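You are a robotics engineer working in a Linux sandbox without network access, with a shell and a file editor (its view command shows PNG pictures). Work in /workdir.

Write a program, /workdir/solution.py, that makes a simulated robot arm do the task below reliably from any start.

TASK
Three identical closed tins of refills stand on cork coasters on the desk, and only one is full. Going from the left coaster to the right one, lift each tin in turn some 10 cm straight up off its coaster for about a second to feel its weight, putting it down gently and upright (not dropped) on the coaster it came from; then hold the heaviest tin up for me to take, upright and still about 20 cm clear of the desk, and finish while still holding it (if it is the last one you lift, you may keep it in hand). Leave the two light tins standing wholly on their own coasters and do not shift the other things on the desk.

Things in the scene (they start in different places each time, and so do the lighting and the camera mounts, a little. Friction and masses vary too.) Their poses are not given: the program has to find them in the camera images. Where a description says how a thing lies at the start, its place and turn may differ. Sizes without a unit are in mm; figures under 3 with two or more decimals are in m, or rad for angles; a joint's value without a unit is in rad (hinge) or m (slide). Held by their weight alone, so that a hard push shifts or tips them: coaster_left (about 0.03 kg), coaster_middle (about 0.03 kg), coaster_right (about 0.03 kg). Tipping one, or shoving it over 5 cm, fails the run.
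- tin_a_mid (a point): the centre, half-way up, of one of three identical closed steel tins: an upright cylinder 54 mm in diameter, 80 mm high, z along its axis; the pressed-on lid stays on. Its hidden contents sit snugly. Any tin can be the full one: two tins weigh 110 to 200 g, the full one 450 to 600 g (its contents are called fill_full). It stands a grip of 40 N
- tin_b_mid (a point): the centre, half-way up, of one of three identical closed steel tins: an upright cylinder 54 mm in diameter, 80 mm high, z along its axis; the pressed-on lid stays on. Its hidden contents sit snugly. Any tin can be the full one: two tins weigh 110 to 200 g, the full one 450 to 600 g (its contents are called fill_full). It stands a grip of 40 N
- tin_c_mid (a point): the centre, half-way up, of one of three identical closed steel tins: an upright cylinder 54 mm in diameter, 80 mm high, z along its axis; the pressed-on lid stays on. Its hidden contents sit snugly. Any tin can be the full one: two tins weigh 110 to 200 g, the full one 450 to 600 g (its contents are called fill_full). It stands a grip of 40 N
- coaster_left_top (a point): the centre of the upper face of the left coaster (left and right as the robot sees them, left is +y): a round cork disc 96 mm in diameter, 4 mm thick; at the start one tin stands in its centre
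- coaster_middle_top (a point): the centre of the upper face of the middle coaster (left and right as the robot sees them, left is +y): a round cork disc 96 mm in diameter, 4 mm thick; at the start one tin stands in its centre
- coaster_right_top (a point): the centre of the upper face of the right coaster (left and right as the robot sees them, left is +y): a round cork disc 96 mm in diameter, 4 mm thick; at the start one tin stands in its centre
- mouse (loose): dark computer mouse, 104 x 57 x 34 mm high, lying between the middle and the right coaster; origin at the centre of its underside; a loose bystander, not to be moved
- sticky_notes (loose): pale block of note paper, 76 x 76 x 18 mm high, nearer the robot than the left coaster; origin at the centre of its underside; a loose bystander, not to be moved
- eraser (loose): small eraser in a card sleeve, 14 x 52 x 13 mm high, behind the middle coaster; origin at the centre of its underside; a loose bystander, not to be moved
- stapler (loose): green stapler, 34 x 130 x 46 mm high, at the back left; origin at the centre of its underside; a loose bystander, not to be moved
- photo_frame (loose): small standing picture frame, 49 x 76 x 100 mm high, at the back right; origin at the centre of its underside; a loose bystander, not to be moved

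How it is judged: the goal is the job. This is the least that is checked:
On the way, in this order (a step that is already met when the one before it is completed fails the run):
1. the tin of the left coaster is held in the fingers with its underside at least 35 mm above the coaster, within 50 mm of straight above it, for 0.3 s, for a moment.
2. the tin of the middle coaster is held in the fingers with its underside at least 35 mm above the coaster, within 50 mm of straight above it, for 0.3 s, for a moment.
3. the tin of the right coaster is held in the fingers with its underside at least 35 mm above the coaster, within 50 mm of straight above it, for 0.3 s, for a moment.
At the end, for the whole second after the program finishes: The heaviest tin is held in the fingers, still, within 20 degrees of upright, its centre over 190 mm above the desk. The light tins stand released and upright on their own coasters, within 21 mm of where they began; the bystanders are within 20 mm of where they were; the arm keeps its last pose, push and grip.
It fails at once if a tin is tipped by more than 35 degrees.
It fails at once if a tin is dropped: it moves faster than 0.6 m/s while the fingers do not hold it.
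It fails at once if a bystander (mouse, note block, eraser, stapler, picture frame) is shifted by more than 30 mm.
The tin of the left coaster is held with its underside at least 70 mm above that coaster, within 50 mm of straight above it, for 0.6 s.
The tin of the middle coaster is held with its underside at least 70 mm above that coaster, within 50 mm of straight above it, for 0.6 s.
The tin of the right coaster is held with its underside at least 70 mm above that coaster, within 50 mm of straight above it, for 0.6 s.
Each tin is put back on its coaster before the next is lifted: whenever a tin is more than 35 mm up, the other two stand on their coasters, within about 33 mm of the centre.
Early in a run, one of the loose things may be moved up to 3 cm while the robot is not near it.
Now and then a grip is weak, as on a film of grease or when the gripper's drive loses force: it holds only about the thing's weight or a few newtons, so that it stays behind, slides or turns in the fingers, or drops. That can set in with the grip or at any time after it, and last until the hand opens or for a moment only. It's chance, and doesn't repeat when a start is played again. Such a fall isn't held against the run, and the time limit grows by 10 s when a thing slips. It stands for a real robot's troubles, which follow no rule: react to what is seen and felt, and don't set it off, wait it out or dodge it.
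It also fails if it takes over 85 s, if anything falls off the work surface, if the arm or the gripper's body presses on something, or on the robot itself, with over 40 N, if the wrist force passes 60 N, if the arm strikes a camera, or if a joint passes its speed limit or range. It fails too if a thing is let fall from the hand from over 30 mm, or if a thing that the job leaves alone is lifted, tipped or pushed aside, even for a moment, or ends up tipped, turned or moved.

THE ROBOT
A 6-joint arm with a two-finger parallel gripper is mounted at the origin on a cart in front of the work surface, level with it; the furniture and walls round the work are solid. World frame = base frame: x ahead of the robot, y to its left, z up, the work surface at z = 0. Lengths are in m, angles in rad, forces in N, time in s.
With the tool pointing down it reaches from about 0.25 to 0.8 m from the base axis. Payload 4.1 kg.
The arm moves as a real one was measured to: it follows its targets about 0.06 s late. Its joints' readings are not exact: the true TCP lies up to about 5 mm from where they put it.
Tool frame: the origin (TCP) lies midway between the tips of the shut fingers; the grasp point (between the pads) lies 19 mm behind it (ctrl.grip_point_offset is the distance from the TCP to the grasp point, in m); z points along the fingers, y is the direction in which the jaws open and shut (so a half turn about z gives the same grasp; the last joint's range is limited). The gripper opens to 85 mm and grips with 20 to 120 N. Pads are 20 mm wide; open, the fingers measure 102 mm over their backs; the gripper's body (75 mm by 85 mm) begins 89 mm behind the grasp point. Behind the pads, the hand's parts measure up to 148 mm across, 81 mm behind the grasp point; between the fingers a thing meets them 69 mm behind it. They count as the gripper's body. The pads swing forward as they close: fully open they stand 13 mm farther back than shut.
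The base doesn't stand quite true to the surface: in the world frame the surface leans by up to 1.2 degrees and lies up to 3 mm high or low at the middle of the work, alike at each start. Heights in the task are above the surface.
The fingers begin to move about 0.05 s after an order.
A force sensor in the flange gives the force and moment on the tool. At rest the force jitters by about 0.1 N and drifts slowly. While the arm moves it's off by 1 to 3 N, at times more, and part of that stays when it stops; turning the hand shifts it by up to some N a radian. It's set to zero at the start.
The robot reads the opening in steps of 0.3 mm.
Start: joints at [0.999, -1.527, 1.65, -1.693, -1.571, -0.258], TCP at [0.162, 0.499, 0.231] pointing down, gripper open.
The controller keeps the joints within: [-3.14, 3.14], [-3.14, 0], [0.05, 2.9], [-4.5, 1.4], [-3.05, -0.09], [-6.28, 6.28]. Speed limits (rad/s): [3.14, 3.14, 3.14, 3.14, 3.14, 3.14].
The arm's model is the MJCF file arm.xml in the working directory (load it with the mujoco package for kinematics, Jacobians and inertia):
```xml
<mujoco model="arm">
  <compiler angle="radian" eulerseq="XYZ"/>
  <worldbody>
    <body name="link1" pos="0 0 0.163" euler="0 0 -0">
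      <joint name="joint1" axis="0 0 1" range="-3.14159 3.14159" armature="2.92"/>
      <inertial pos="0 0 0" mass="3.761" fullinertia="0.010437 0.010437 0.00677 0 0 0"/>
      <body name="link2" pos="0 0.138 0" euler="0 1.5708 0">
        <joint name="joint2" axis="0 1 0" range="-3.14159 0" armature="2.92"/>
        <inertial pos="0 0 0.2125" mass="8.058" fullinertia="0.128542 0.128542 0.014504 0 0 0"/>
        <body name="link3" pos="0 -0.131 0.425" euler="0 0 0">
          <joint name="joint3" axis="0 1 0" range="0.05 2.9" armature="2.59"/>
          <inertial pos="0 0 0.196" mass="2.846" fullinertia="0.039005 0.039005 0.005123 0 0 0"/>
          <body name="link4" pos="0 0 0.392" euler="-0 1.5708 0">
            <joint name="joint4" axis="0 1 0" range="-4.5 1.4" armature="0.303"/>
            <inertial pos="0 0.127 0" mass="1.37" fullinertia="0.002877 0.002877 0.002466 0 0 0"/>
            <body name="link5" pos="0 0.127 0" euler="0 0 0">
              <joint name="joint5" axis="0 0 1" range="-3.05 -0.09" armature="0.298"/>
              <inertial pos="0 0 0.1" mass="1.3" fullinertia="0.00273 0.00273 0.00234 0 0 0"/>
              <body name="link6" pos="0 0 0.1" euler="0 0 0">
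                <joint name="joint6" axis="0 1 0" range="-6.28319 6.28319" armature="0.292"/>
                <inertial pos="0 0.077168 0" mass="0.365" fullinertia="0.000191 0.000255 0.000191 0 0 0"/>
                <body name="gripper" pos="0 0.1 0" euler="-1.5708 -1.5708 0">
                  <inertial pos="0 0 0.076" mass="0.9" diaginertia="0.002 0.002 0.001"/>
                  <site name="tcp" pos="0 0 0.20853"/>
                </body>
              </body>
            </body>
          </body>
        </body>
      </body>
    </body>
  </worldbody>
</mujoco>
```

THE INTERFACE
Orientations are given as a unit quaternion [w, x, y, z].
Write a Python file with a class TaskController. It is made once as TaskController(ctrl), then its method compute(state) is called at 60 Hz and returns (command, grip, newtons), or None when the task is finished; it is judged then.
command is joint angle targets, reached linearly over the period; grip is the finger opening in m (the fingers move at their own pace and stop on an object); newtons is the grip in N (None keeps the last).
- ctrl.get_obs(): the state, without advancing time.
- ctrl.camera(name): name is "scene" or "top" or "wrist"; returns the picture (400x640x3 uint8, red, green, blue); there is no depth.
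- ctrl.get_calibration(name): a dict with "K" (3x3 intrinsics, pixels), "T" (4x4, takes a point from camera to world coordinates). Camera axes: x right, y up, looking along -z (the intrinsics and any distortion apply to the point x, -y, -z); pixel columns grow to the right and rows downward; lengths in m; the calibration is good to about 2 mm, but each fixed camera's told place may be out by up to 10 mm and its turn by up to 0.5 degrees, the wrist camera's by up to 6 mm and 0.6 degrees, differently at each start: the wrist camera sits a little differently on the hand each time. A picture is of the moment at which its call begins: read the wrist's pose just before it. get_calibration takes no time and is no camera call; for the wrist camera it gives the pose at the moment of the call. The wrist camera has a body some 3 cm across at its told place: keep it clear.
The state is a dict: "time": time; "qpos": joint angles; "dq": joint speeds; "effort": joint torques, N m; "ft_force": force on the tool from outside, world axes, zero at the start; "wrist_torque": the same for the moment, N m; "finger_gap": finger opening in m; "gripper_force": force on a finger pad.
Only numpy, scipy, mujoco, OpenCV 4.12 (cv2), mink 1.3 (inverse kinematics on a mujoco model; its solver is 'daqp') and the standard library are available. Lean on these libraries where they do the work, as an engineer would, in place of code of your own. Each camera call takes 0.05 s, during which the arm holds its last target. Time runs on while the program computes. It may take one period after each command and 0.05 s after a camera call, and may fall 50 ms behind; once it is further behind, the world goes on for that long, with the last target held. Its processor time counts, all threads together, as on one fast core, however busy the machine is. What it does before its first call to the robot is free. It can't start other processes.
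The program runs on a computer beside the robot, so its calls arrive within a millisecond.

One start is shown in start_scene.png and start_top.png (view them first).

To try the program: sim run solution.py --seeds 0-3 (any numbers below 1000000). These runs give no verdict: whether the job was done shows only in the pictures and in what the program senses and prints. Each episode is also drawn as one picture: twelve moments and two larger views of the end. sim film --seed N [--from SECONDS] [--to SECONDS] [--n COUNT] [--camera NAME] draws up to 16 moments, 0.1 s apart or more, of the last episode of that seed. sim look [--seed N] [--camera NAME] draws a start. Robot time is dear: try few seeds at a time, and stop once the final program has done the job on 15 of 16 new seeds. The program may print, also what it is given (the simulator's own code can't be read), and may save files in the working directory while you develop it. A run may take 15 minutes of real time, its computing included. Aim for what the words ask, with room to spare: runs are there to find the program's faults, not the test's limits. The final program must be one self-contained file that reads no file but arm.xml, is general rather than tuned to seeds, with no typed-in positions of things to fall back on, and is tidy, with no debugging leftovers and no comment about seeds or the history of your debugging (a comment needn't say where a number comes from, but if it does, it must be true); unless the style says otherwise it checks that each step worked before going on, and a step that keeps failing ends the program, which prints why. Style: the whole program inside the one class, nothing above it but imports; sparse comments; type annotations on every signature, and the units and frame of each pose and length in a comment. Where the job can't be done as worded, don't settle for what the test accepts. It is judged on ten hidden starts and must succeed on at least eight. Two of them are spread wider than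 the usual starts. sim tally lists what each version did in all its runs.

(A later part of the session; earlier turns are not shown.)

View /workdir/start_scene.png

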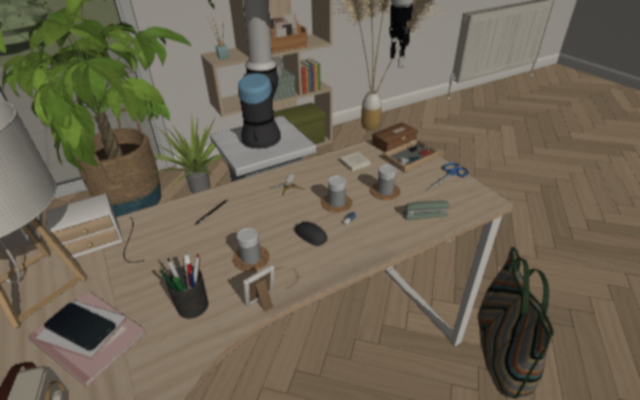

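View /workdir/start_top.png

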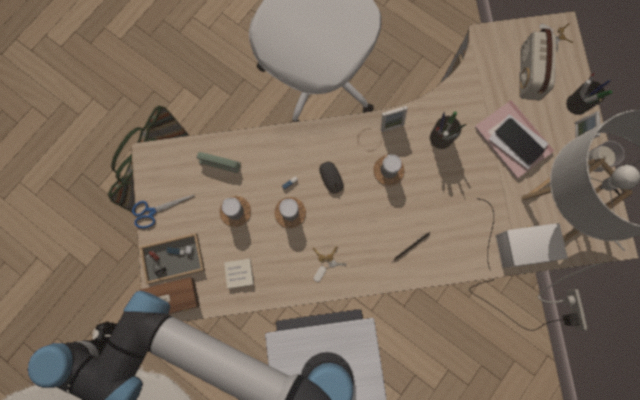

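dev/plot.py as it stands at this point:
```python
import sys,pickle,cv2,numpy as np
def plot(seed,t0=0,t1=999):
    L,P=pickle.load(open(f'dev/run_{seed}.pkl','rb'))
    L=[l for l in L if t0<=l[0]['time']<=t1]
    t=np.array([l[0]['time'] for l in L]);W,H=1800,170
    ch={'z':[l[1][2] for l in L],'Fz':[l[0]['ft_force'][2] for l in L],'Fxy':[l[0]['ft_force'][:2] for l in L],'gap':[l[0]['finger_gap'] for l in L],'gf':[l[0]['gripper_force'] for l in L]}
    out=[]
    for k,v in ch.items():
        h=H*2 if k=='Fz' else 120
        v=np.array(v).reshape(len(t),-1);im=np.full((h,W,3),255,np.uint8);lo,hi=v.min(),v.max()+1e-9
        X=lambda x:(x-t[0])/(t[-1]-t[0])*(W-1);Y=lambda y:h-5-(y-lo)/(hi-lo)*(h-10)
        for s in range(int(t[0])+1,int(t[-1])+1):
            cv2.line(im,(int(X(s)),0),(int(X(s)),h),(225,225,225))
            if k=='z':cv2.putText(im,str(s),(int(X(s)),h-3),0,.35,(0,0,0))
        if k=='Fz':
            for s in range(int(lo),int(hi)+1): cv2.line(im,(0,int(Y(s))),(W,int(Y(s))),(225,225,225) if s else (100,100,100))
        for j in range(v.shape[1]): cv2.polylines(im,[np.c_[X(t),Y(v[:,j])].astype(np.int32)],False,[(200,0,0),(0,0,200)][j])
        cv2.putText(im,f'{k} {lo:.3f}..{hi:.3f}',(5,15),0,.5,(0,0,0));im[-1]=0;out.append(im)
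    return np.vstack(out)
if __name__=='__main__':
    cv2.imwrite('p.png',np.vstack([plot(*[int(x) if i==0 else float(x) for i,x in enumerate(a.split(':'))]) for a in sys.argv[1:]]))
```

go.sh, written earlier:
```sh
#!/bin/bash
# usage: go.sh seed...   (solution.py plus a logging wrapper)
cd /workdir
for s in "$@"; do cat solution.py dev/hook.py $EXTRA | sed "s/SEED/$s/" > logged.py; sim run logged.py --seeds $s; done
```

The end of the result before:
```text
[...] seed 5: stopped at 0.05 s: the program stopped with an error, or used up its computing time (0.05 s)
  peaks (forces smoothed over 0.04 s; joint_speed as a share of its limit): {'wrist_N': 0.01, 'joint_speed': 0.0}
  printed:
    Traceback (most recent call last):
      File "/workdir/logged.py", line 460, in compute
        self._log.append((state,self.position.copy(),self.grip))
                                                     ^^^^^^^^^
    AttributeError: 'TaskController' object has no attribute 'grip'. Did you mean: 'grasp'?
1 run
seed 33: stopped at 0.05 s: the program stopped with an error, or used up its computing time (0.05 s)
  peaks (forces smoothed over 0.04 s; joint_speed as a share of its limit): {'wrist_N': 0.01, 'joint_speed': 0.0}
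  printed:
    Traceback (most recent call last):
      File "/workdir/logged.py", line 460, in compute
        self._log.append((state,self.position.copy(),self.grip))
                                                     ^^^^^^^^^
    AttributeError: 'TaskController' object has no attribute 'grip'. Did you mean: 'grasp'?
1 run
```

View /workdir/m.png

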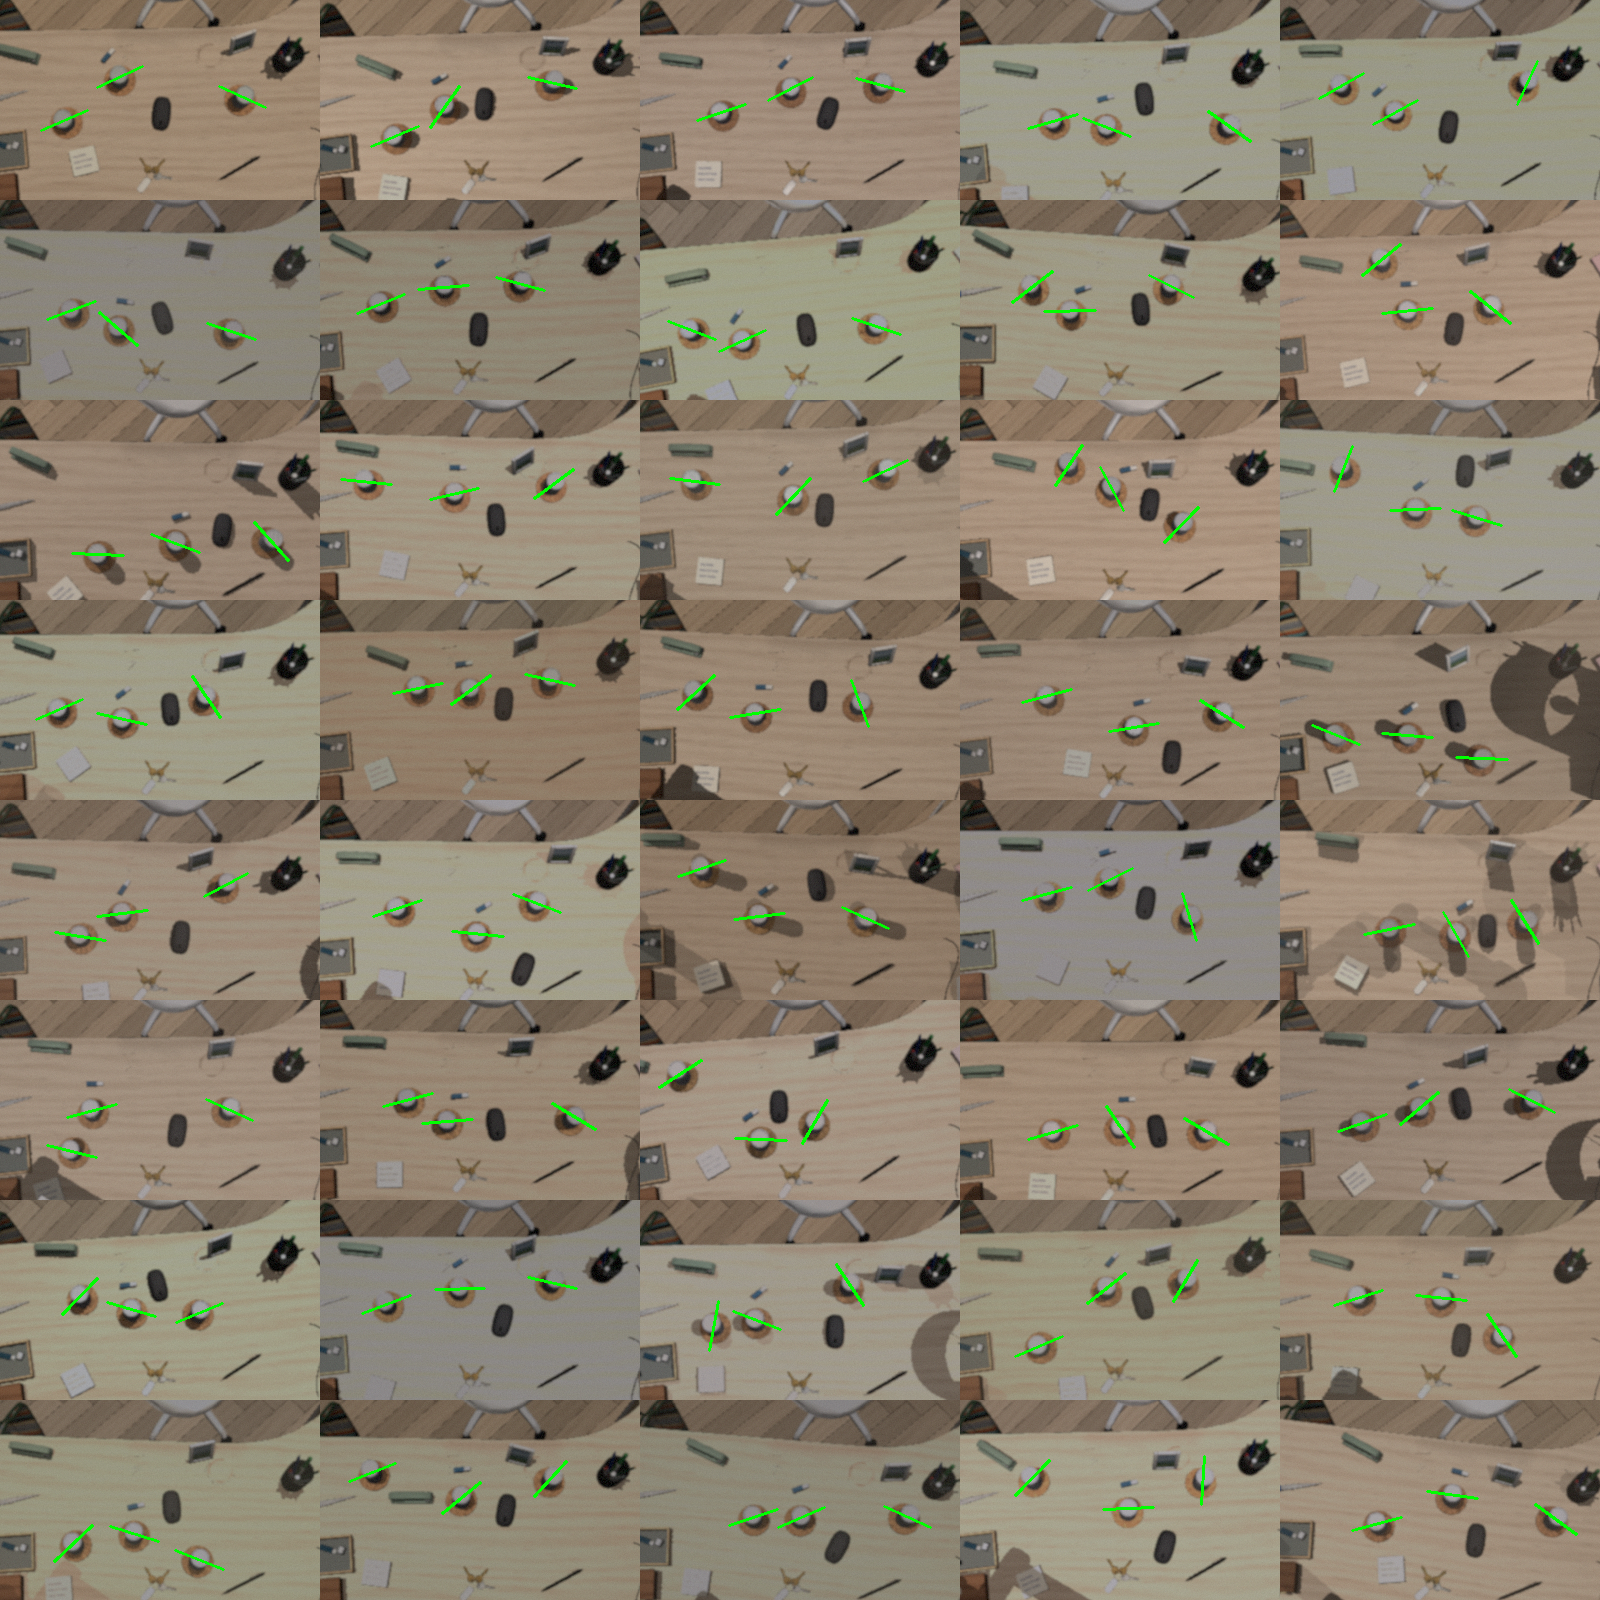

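```bash
cd /workdir; sed -i 's/self.grip))/self.gap))/' dev/hook.py; dev/go.sh 5 33; python3 dev/plot.py 5 33; cp $(ls -t pics/film_*_33.png | head -1) f.png
```

View /workdir/p.png

View /workdir/f.png

```text
seed 5: ran (46.95 s)
  peaks (forces smoothed over 0.04 s; joint_speed as a share of its limit): {'wrist_N': 10.3, 'joint_speed': 0.7}
  printed:
    
    [5.0s left lid [0.6133 0.2332 0.076 ] coaster [0.6149 0.2317] yaw 0.71 bias [0.0043 0.0018]]
    [oh 7.8s 13.0] [oh 9.0s 12.0] [oh 9.8s 12.0] The left tin weighs 5.8 N
    [oh 9.8s 12.0] [oh 10.6s 11.5] 
    [14.7s left lid [0.6131 0.2333 0.076 ] coaster [0.615  0.2316] yaw 0.71 bias [0.0043 0.0018]]
    
    [16.0s middle lid [0.5287 0.0695 0.0774] coaster [0.5302 0.0677] yaw 0.48 bias [0.0043 0.0018]]
    [oh 18.7s 15.0] [oh 19.9s 14.0] [oh 20.7s 14.0] The middle tin weighs 1.3 N
    [oh 20.7s 14.5] [oh 21.5s 14.0] 
    [25.6s middle lid [0.5287 0.07   0.0773] coaster [0.5303 0.0678] yaw 0.48 bias [0.0043 0.0018]]
    
    [27.8s right lid [ 0.6128 -0.3279  0.0857] coaster [ 0.6141 -0.33  ] yaw 1.08 bias [0.0043 0.0018]]
    [oh 30.4s 11.5] [oh 31.7s 12.0] [oh 32.4s 12.0] The right tin weighs 2.4 N
    [oh 32.4s 12.0] [oh 33.2s 12.0] 
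    [37.2s right lid [ 0.6123 -0.3277  0.0859] coaster [ 0.6139 -0.33  ] yaw 1.08 bias [0.0043 0.0018]]
    
    [40.0s left lid [0.6131 0.2333 0.076 ] coaster [0.6149 0.2317] yaw 0.71 bias [0.0043 0.0018]]
    [oh 42.7s 12.5] [oh 44.9s 12.0] [oh 45.6s 12.0] Holding up the left tin
seed 5 drawn, picture: /workdir/pics/film_10_5.png
1 run
seed 33: ran (36.33 s)
  peaks (forces smoothed over 0.04 s; joint_speed as a share of its limit): {'wrist_N': 8.89, 'joint_speed': 0.69}
  printed:
    
    [4.4s left lid [0.5125 0.208  0.0771] coaster [0.5136 0.2067] yaw 1.61 bias [ 0.006  -0.0002]]
    The grip is weak: gripping again
    [oh 8.3s 10.0] [oh 9.5s 9.5] [oh 10.3s 9.5] The left tin weighs 2.4 N
    [oh 10.3s 9.5] [oh 11.1s 10.0] 
    [15.1s left lid [0.513  0.2079 0.077 ] coaster [0.5137 0.2067] yaw 1.61 bias [ 0.006  -0.0002]]
    
    [17.3s middle lid [0.5247 0.0814 0.0797] coaster [0.5265 0.0801] yaw -0.54 bias [ 0.006  -0.0002]]
    [oh 20.0s 20.0] [oh 21.2s 19.0] [oh 22.0s 19.0] The middle tin weighs 1.7 N
    [oh 22.0s 19.0] [oh 22.8s 19.0] 
    [26.9s middle lid [0.525  0.0816 0.0795] coaster [0.5265 0.0802] yaw -0.54 bias [ 0.006  -0.0002]]
    
    [28.5s right lid [ 0.6291 -0.1995  0.0865] coaster [ 0.6309 -0.2013] yaw -1.01 bias [ 0.006  -0.0002]]
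    [oh 31.1s 20.5] [oh 32.3s 19.5] [oh 33.1s 19.5] The right tin weighs 5.2 N
    [oh 34.2s 20.0] [oh 35.0s 20.0] Holding up the right tin
seed 33 drawn, picture: /workdir/pics/film_11_33.png
1 run
```

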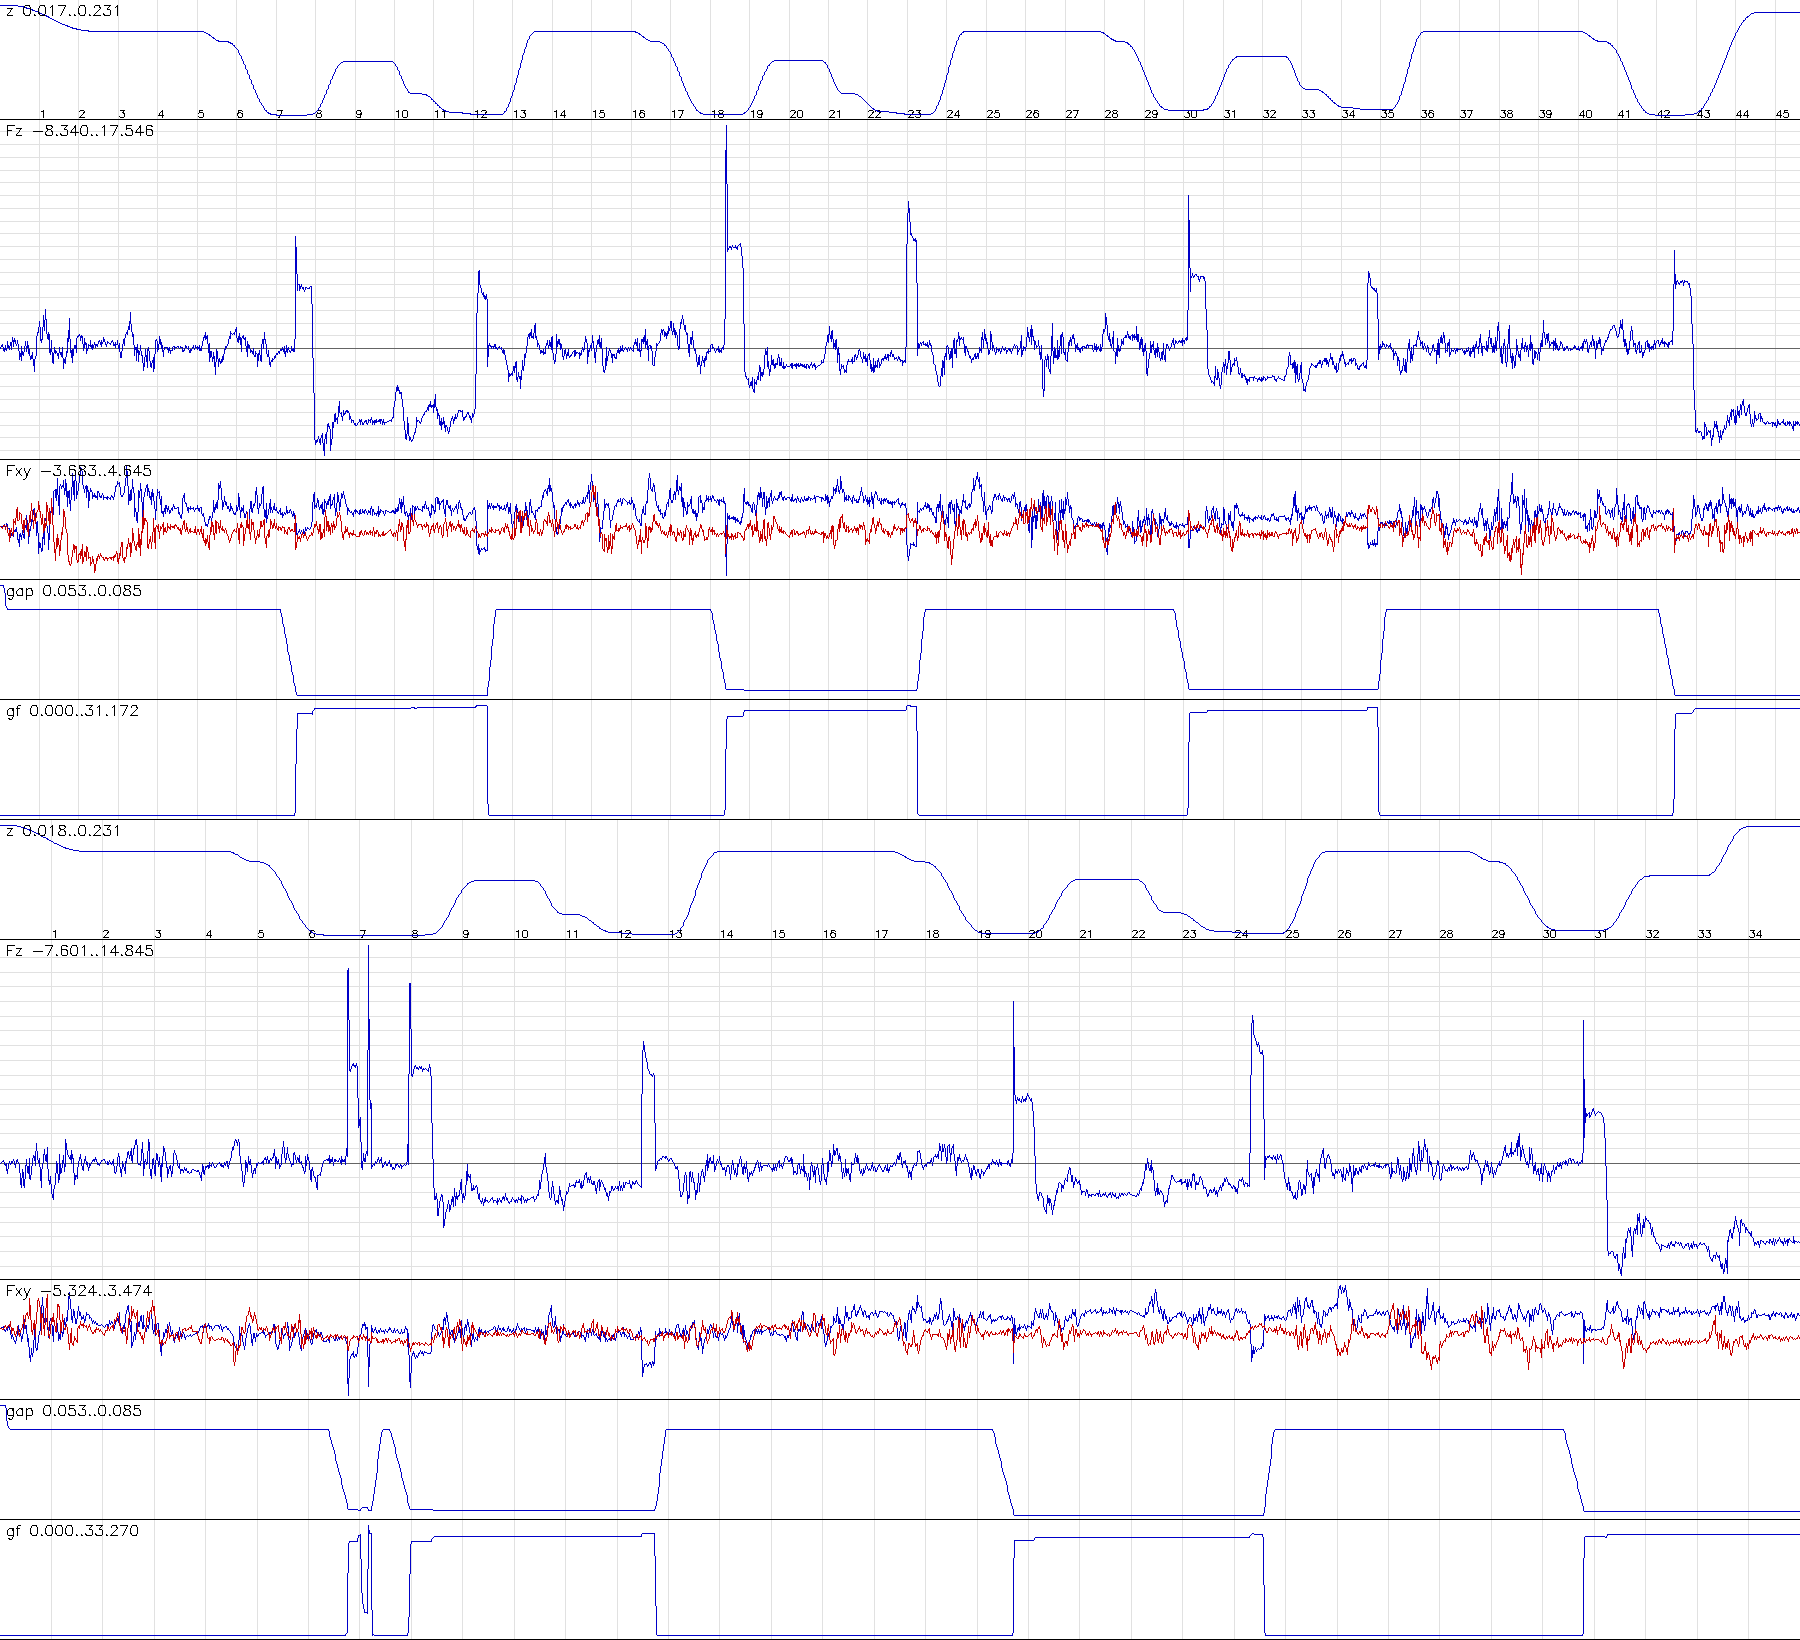

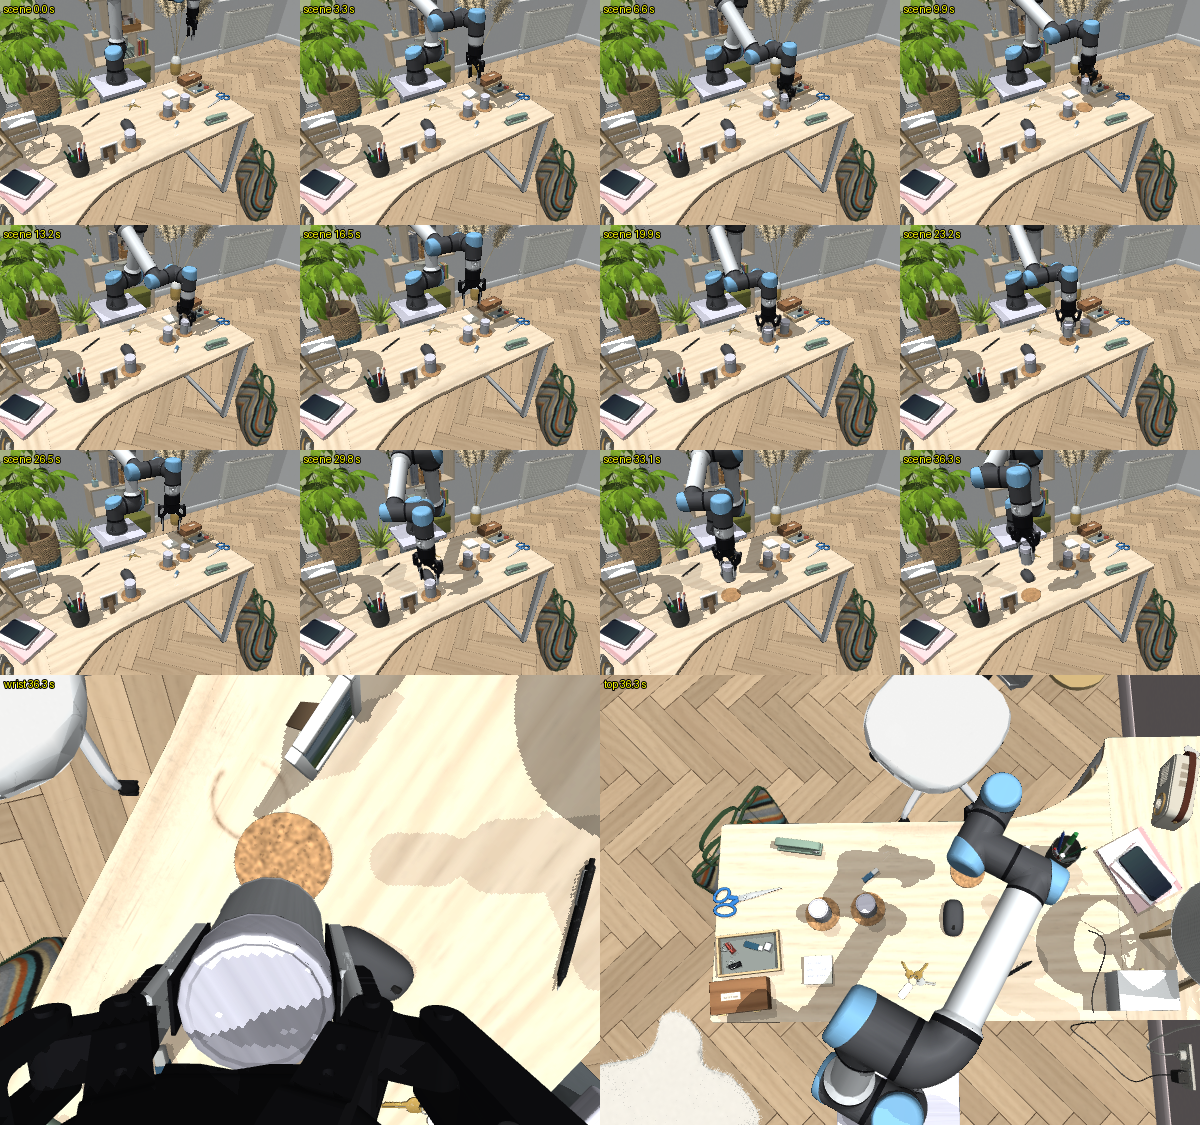

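```bash
cd /workdir; dev/go.sh 10 14 20 24 28 39
```

```text
seed 10: ran (45.0 s)
  peaks (forces smoothed over 0.04 s; joint_speed as a share of its limit): {'wrist_N': 12.13, 'joint_speed': 0.7}
  printed:
    
    [5.3s left lid [0.6844 0.0895 0.0793] coaster [0.6856 0.0882] yaw 0.66 bias [-0.0034 -0.0048]]
    [oh 8.0s 14.5] [oh 9.3s 14.0] [oh 10.0s 14.0] The left tin weighs 1.9 N
    [oh 10.0s 14.0] [oh 10.8s 13.5] 
    [14.9s left lid [0.684  0.0897 0.0796] coaster [0.6855 0.0881] yaw 0.66 bias [-0.0034 -0.0048]]
    
    [16.2s middle lid [0.5236 0.0128 0.0788] coaster [0.525  0.0116] yaw 0.04 bias [-0.0034 -0.0048]]
    [oh 18.9s 17.0] [oh 20.1s 16.0] [oh 20.9s 16.0] The middle tin weighs 5.8 N
    [oh 20.9s 16.0] [oh 21.7s 15.5] 
    [25.8s middle lid [0.5232 0.0136 0.0789] coaster [0.5249 0.0115] yaw 0.04 bias [-0.0034 -0.0048]]
    
    [27.1s right lid [ 0.5319 -0.2364  0.0834] coaster [ 0.5335 -0.2379] yaw -0.59 bias [-0.0034 -0.0048]]
    [oh 29.8s 19.0] [oh 31.1s 18.5] [oh 31.8s 18.5] The right tin weighs 1.2 N
    [oh 31.8s 18.5] [oh 32.6s 18.5] 
    [36.6s right lid [ 0.5322 -0.2358  0.0836] coaster [ 0.5334 -0.2378] yaw -0.59 bias [-0.0034 -0.0048]]
    
    [38.1s middle lid [0.5232 0.0137 0.0788] coaster [0.5249 0.0116] yaw 0.04 bias [-0.0034 -0.0048]]
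    [oh 40.8s 17.5] [oh 42.9s 17.0] [oh 43.6s 17.0] Holding up the middle tin
seed 10 drawn, picture: /workdir/pics/film_12_10.png
1 run
seed 14: ran (36.12 s)
  peaks (forces smoothed over 0.04 s; joint_speed as a share of its limit): {'wrist_N': 8.31, 'joint_speed': 0.7}
  printed:
    
    [5.7s left lid [0.6838 0.0907 0.083 ] coaster [0.685  0.0893] yaw 1.02 bias [-0.0021  0.0004]]
    [oh 8.3s 12.5] [oh 9.5s 12.5] [oh 10.3s 12.5] The left tin weighs 0.7 N
    [oh 10.3s 12.5] [oh 11.1s 12.5] 
    [15.0s left lid [0.6839 0.0905 0.083 ] coaster [0.6848 0.0893] yaw 1.02 bias [-0.0021  0.0004]]
    
    [17.3s middle lid [ 0.6103 -0.0366  0.0841] coaster [ 0.6122 -0.0382] yaw -1.09 bias [-0.0021  0.0004]]
    [oh 20.0s 19.0] [oh 21.2s 19.5] [oh 22.0s 19.5] The middle tin weighs 1.7 N
    [oh 22.0s 19.5] [oh 22.8s 19.5] 
    [26.8s middle lid [ 0.6105 -0.0363  0.0844] coaster [ 0.612  -0.0381] yaw -1.09 bias [-0.0021  0.0004]]
    
    [28.2s right lid [ 0.5024 -0.2416  0.0867] coaster [ 0.5042 -0.2438] yaw -1.83 bias [-0.0021  0.0004]]
    [oh 30.9s 17.0] [oh 32.1s 17.5] [oh 32.9s 17.5] The right tin weighs 5.3 N
    [oh 34.0s 18.0] [oh 34.8s 18.0] Holding up the right tin
seed 14 drawn, picture: /workdir/pics/film_13_14.png
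1 run
seed 20: ran (44.17 s)
  peaks (forces smoothed over 0.04 s; joint_speed as a share of its limit): {'wrist_N': 13.8, 'joint_speed': 0.7}
  printed:
    
    [4.3s left lid [0.4579 0.2299 0.0793] coaster [0.4591 0.2293] yaw -0.42 bias [-0.001  -0.0007]]
    [oh 7.0s 23.5] [oh 8.3s 23.0] [oh 9.0s 23.0] The left tin weighs 1.6 N
    [oh 9.0s 23.0] [oh 9.8s 23.0] 
    [13.9s left lid [0.4583 0.2303 0.0793] coaster [0.4592 0.2293] yaw -0.42 bias [-0.001  -0.0007]]
    
    [15.4s middle lid [0.4534 0.0189 0.083 ] coaster [0.4544 0.0178] yaw -0.16 bias [-0.001  -0.0007]]
    [oh 18.0s 21.5] [oh 19.3s 20.5] [oh 20.0s 20.5] The middle tin weighs 5.4 N
    [oh 20.0s 20.5] [oh 20.8s 20.0] 
    [24.9s middle lid [0.4535 0.0193 0.0831] coaster [0.4545 0.0179] yaw -0.16 bias [-0.001  -0.0007]]
    
    [26.4s right lid [ 0.379  -0.1942  0.086 ] coaster [ 0.3798 -0.1958] yaw -0.16 bias [-0.001  -0.0007]]
    [oh 29.0s 23.0] [oh 30.2s 22.0] [oh 31.0s 22.0] The right tin weighs 2.1 N
    [oh 31.0s 22.0] [oh 31.8s 22.0] 
    [35.8s right lid [ 0.3794 -0.1944  0.0863] coaster [ 0.38  -0.196] yaw -0.16 bias [-0.001  -0.0007]]
    
    [37.3s middle lid [0.4535 0.0193 0.0829] coaster [0.4545 0.0179] yaw -0.16 bias [-0.001  -0.0007]]
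    [oh 39.9s 21.0] [oh 42.1s 20.5] [oh 42.8s 20.5] Holding up the middle tin
seed 20 drawn, picture: /workdir/pics/film_14_20.png
1 run
seed 24: ran (37.72 s)
  peaks (forces smoothed over 0.04 s; joint_speed as a share of its limit): {'wrist_N': 9.42, 'joint_speed': 0.68}
  printed:
    
    [6.2s left lid [0.5678 0.1649 0.0772] coaster [0.5694 0.1637] yaw 0.31 bias [ 0.0055 -0.0057]]
    [oh 8.9s 14.5] [oh 10.2s 14.5] [oh 10.9s 14.5] The left tin weighs 1.4 N
    [oh 10.9s 14.5] [oh 11.8s 14.0] 
    [15.7s left lid [0.5677 0.1655 0.0776] coaster [0.5693 0.1638] yaw 0.31 bias [ 0.0055 -0.0057]]
    
    [17.6s middle lid [ 0.6106 -0.0202  0.0812] coaster [ 0.6119 -0.0215] yaw 0.52 bias [ 0.0055 -0.0057]]
    [oh 20.3s 14.5] [oh 21.6s 14.0] [oh 22.3s 14.0] The middle tin weighs 2.0 N
    [oh 22.3s 14.0] [oh 23.1s 14.0] 
    [27.1s middle lid [ 0.6106 -0.0201  0.0814] coaster [ 0.612  -0.0215] yaw 0.52 bias [ 0.0055 -0.0057]]
    
    [29.8s right lid [ 0.4985 -0.2542  0.0843] coaster [ 0.5003 -0.2563] yaw -1.33 bias [ 0.0055 -0.0057]]
    [oh 32.5s 19.0] [oh 33.7s 19.0] [oh 34.5s 19.0] The right tin weighs 5.1 N
    [oh 35.6s 18.5] [oh 36.4s 18.5] Holding up the right tin
seed 24 drawn, picture: /workdir/pics/film_15_24.png
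1 run
seed 28: ran (36.17 s)
  peaks (forces smoothed over 0.04 s; joint_speed as a share of its limit): {'wrist_N': 14.85, 'joint_speed': 0.7}
  printed:
    
    [6.2s left lid [0.6675 0.2666 0.0778] coaster [0.6697 0.2654] yaw 0.58 bias [ 0.0044 -0.0022]]
    [oh 8.9s 11.5] [oh 10.2s 11.5] [oh 10.9s 11.5] The left tin weighs 2.0 N
    [oh 10.9s 11.5] [oh 11.7s 11.5] 
    [15.7s left lid [0.6673 0.267  0.0774] coaster [0.6697 0.2654] yaw 0.58 bias [ 0.0044 -0.0022]]
    
    [17.2s middle lid [0.447  0.0396 0.0791] coaster [0.4492 0.0377] yaw -0.06 bias [ 0.0044 -0.0022]]
    [oh 19.9s 14.5] [oh 21.2s 14.5] [oh 21.9s 14.5] The middle tin weighs 1.6 N
    [oh 21.9s 14.5] [oh 22.8s 14.0] 
    [26.7s middle lid [0.4471 0.0404 0.0785] coaster [0.449  0.0376] yaw -0.06 bias [ 0.0044 -0.0022]]
    
    [28.3s right lid [ 0.4853 -0.1237  0.0821] coaster [ 0.4872 -0.1252] yaw 0.82 bias [ 0.0044 -0.0022]]
    [oh 30.9s 11.5] [oh 32.2s 12.5] [oh 32.9s 12.5] The right tin weighs 6.1 N
    [oh 34.1s 12.0] [oh 34.8s 12.0] Holding up the right tin
seed 28 drawn, picture: /workdir/pics/film_16_28.png
1 run
seed 39: ran (46.9 s)
  peaks (forces smoothed over 0.04 s; joint_speed as a share of its limit): {'wrist_N': 9.96, 'joint_speed': 0.7}
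  printed:
    
    [5.0s left lid [0.6191 0.212  0.0782] coaster [0.6202 0.2103] yaw 0.85 bias [0.0017 0.002 ]]
    [oh 7.7s 14.5] [oh 8.9s 13.5] [oh 9.7s 13.5] The left tin weighs 5.8 N
    [oh 9.7s 13.5] [oh 10.5s 13.0] 
    [14.5s left lid [0.6188 0.2121 0.0785] coaster [0.6202 0.2104] yaw 0.85 bias [0.0017 0.002 ]]
    
    [16.0s middle lid [ 0.5175 -0.0754  0.0828] coaster [ 0.5185 -0.0771] yaw 0.02 bias [0.0017 0.002 ]]
    [oh 18.6s 20.0] [oh 19.9s 19.5] [oh 20.6s 19.5] The middle tin weighs 1.7 N
    [oh 20.6s 19.5] [oh 21.4s 19.0] 
    [25.4s middle lid [ 0.5177 -0.0751  0.0828] coaster [ 0.5186 -0.077 ] yaw 0.02 bias [0.0017 0.002 ]]
    
    [27.5s right lid [ 0.6046 -0.3008  0.0878] coaster [ 0.6063 -0.3024] yaw -1.69 bias [0.0017 0.002 ]]
    [oh 30.1s 19.5] [oh 31.4s 20.0] [oh 32.1s 20.0] The right tin weighs 1.3 N
    [oh 32.1s 20.0] [oh 32.9s 20.0] 
    [36.9s right lid [ 0.6044 -0.3006  0.088 ] coaster [ 0.6064 -0.3023] yaw -1.69 bias [0.0017 0.002 ]]
    
    [40.0s left lid [0.6188 0.2122 0.0784] coaster [0.6202 0.2105] yaw 0.85 bias [0.0017 0.002 ]]
    [oh 42.7s 14.5] [oh 44.8s 13.5] [oh 45.5s 13.5] Holding up the left tin
seed 39 drawn, picture: /workdir/pics/film_17_39.png
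1 run
```

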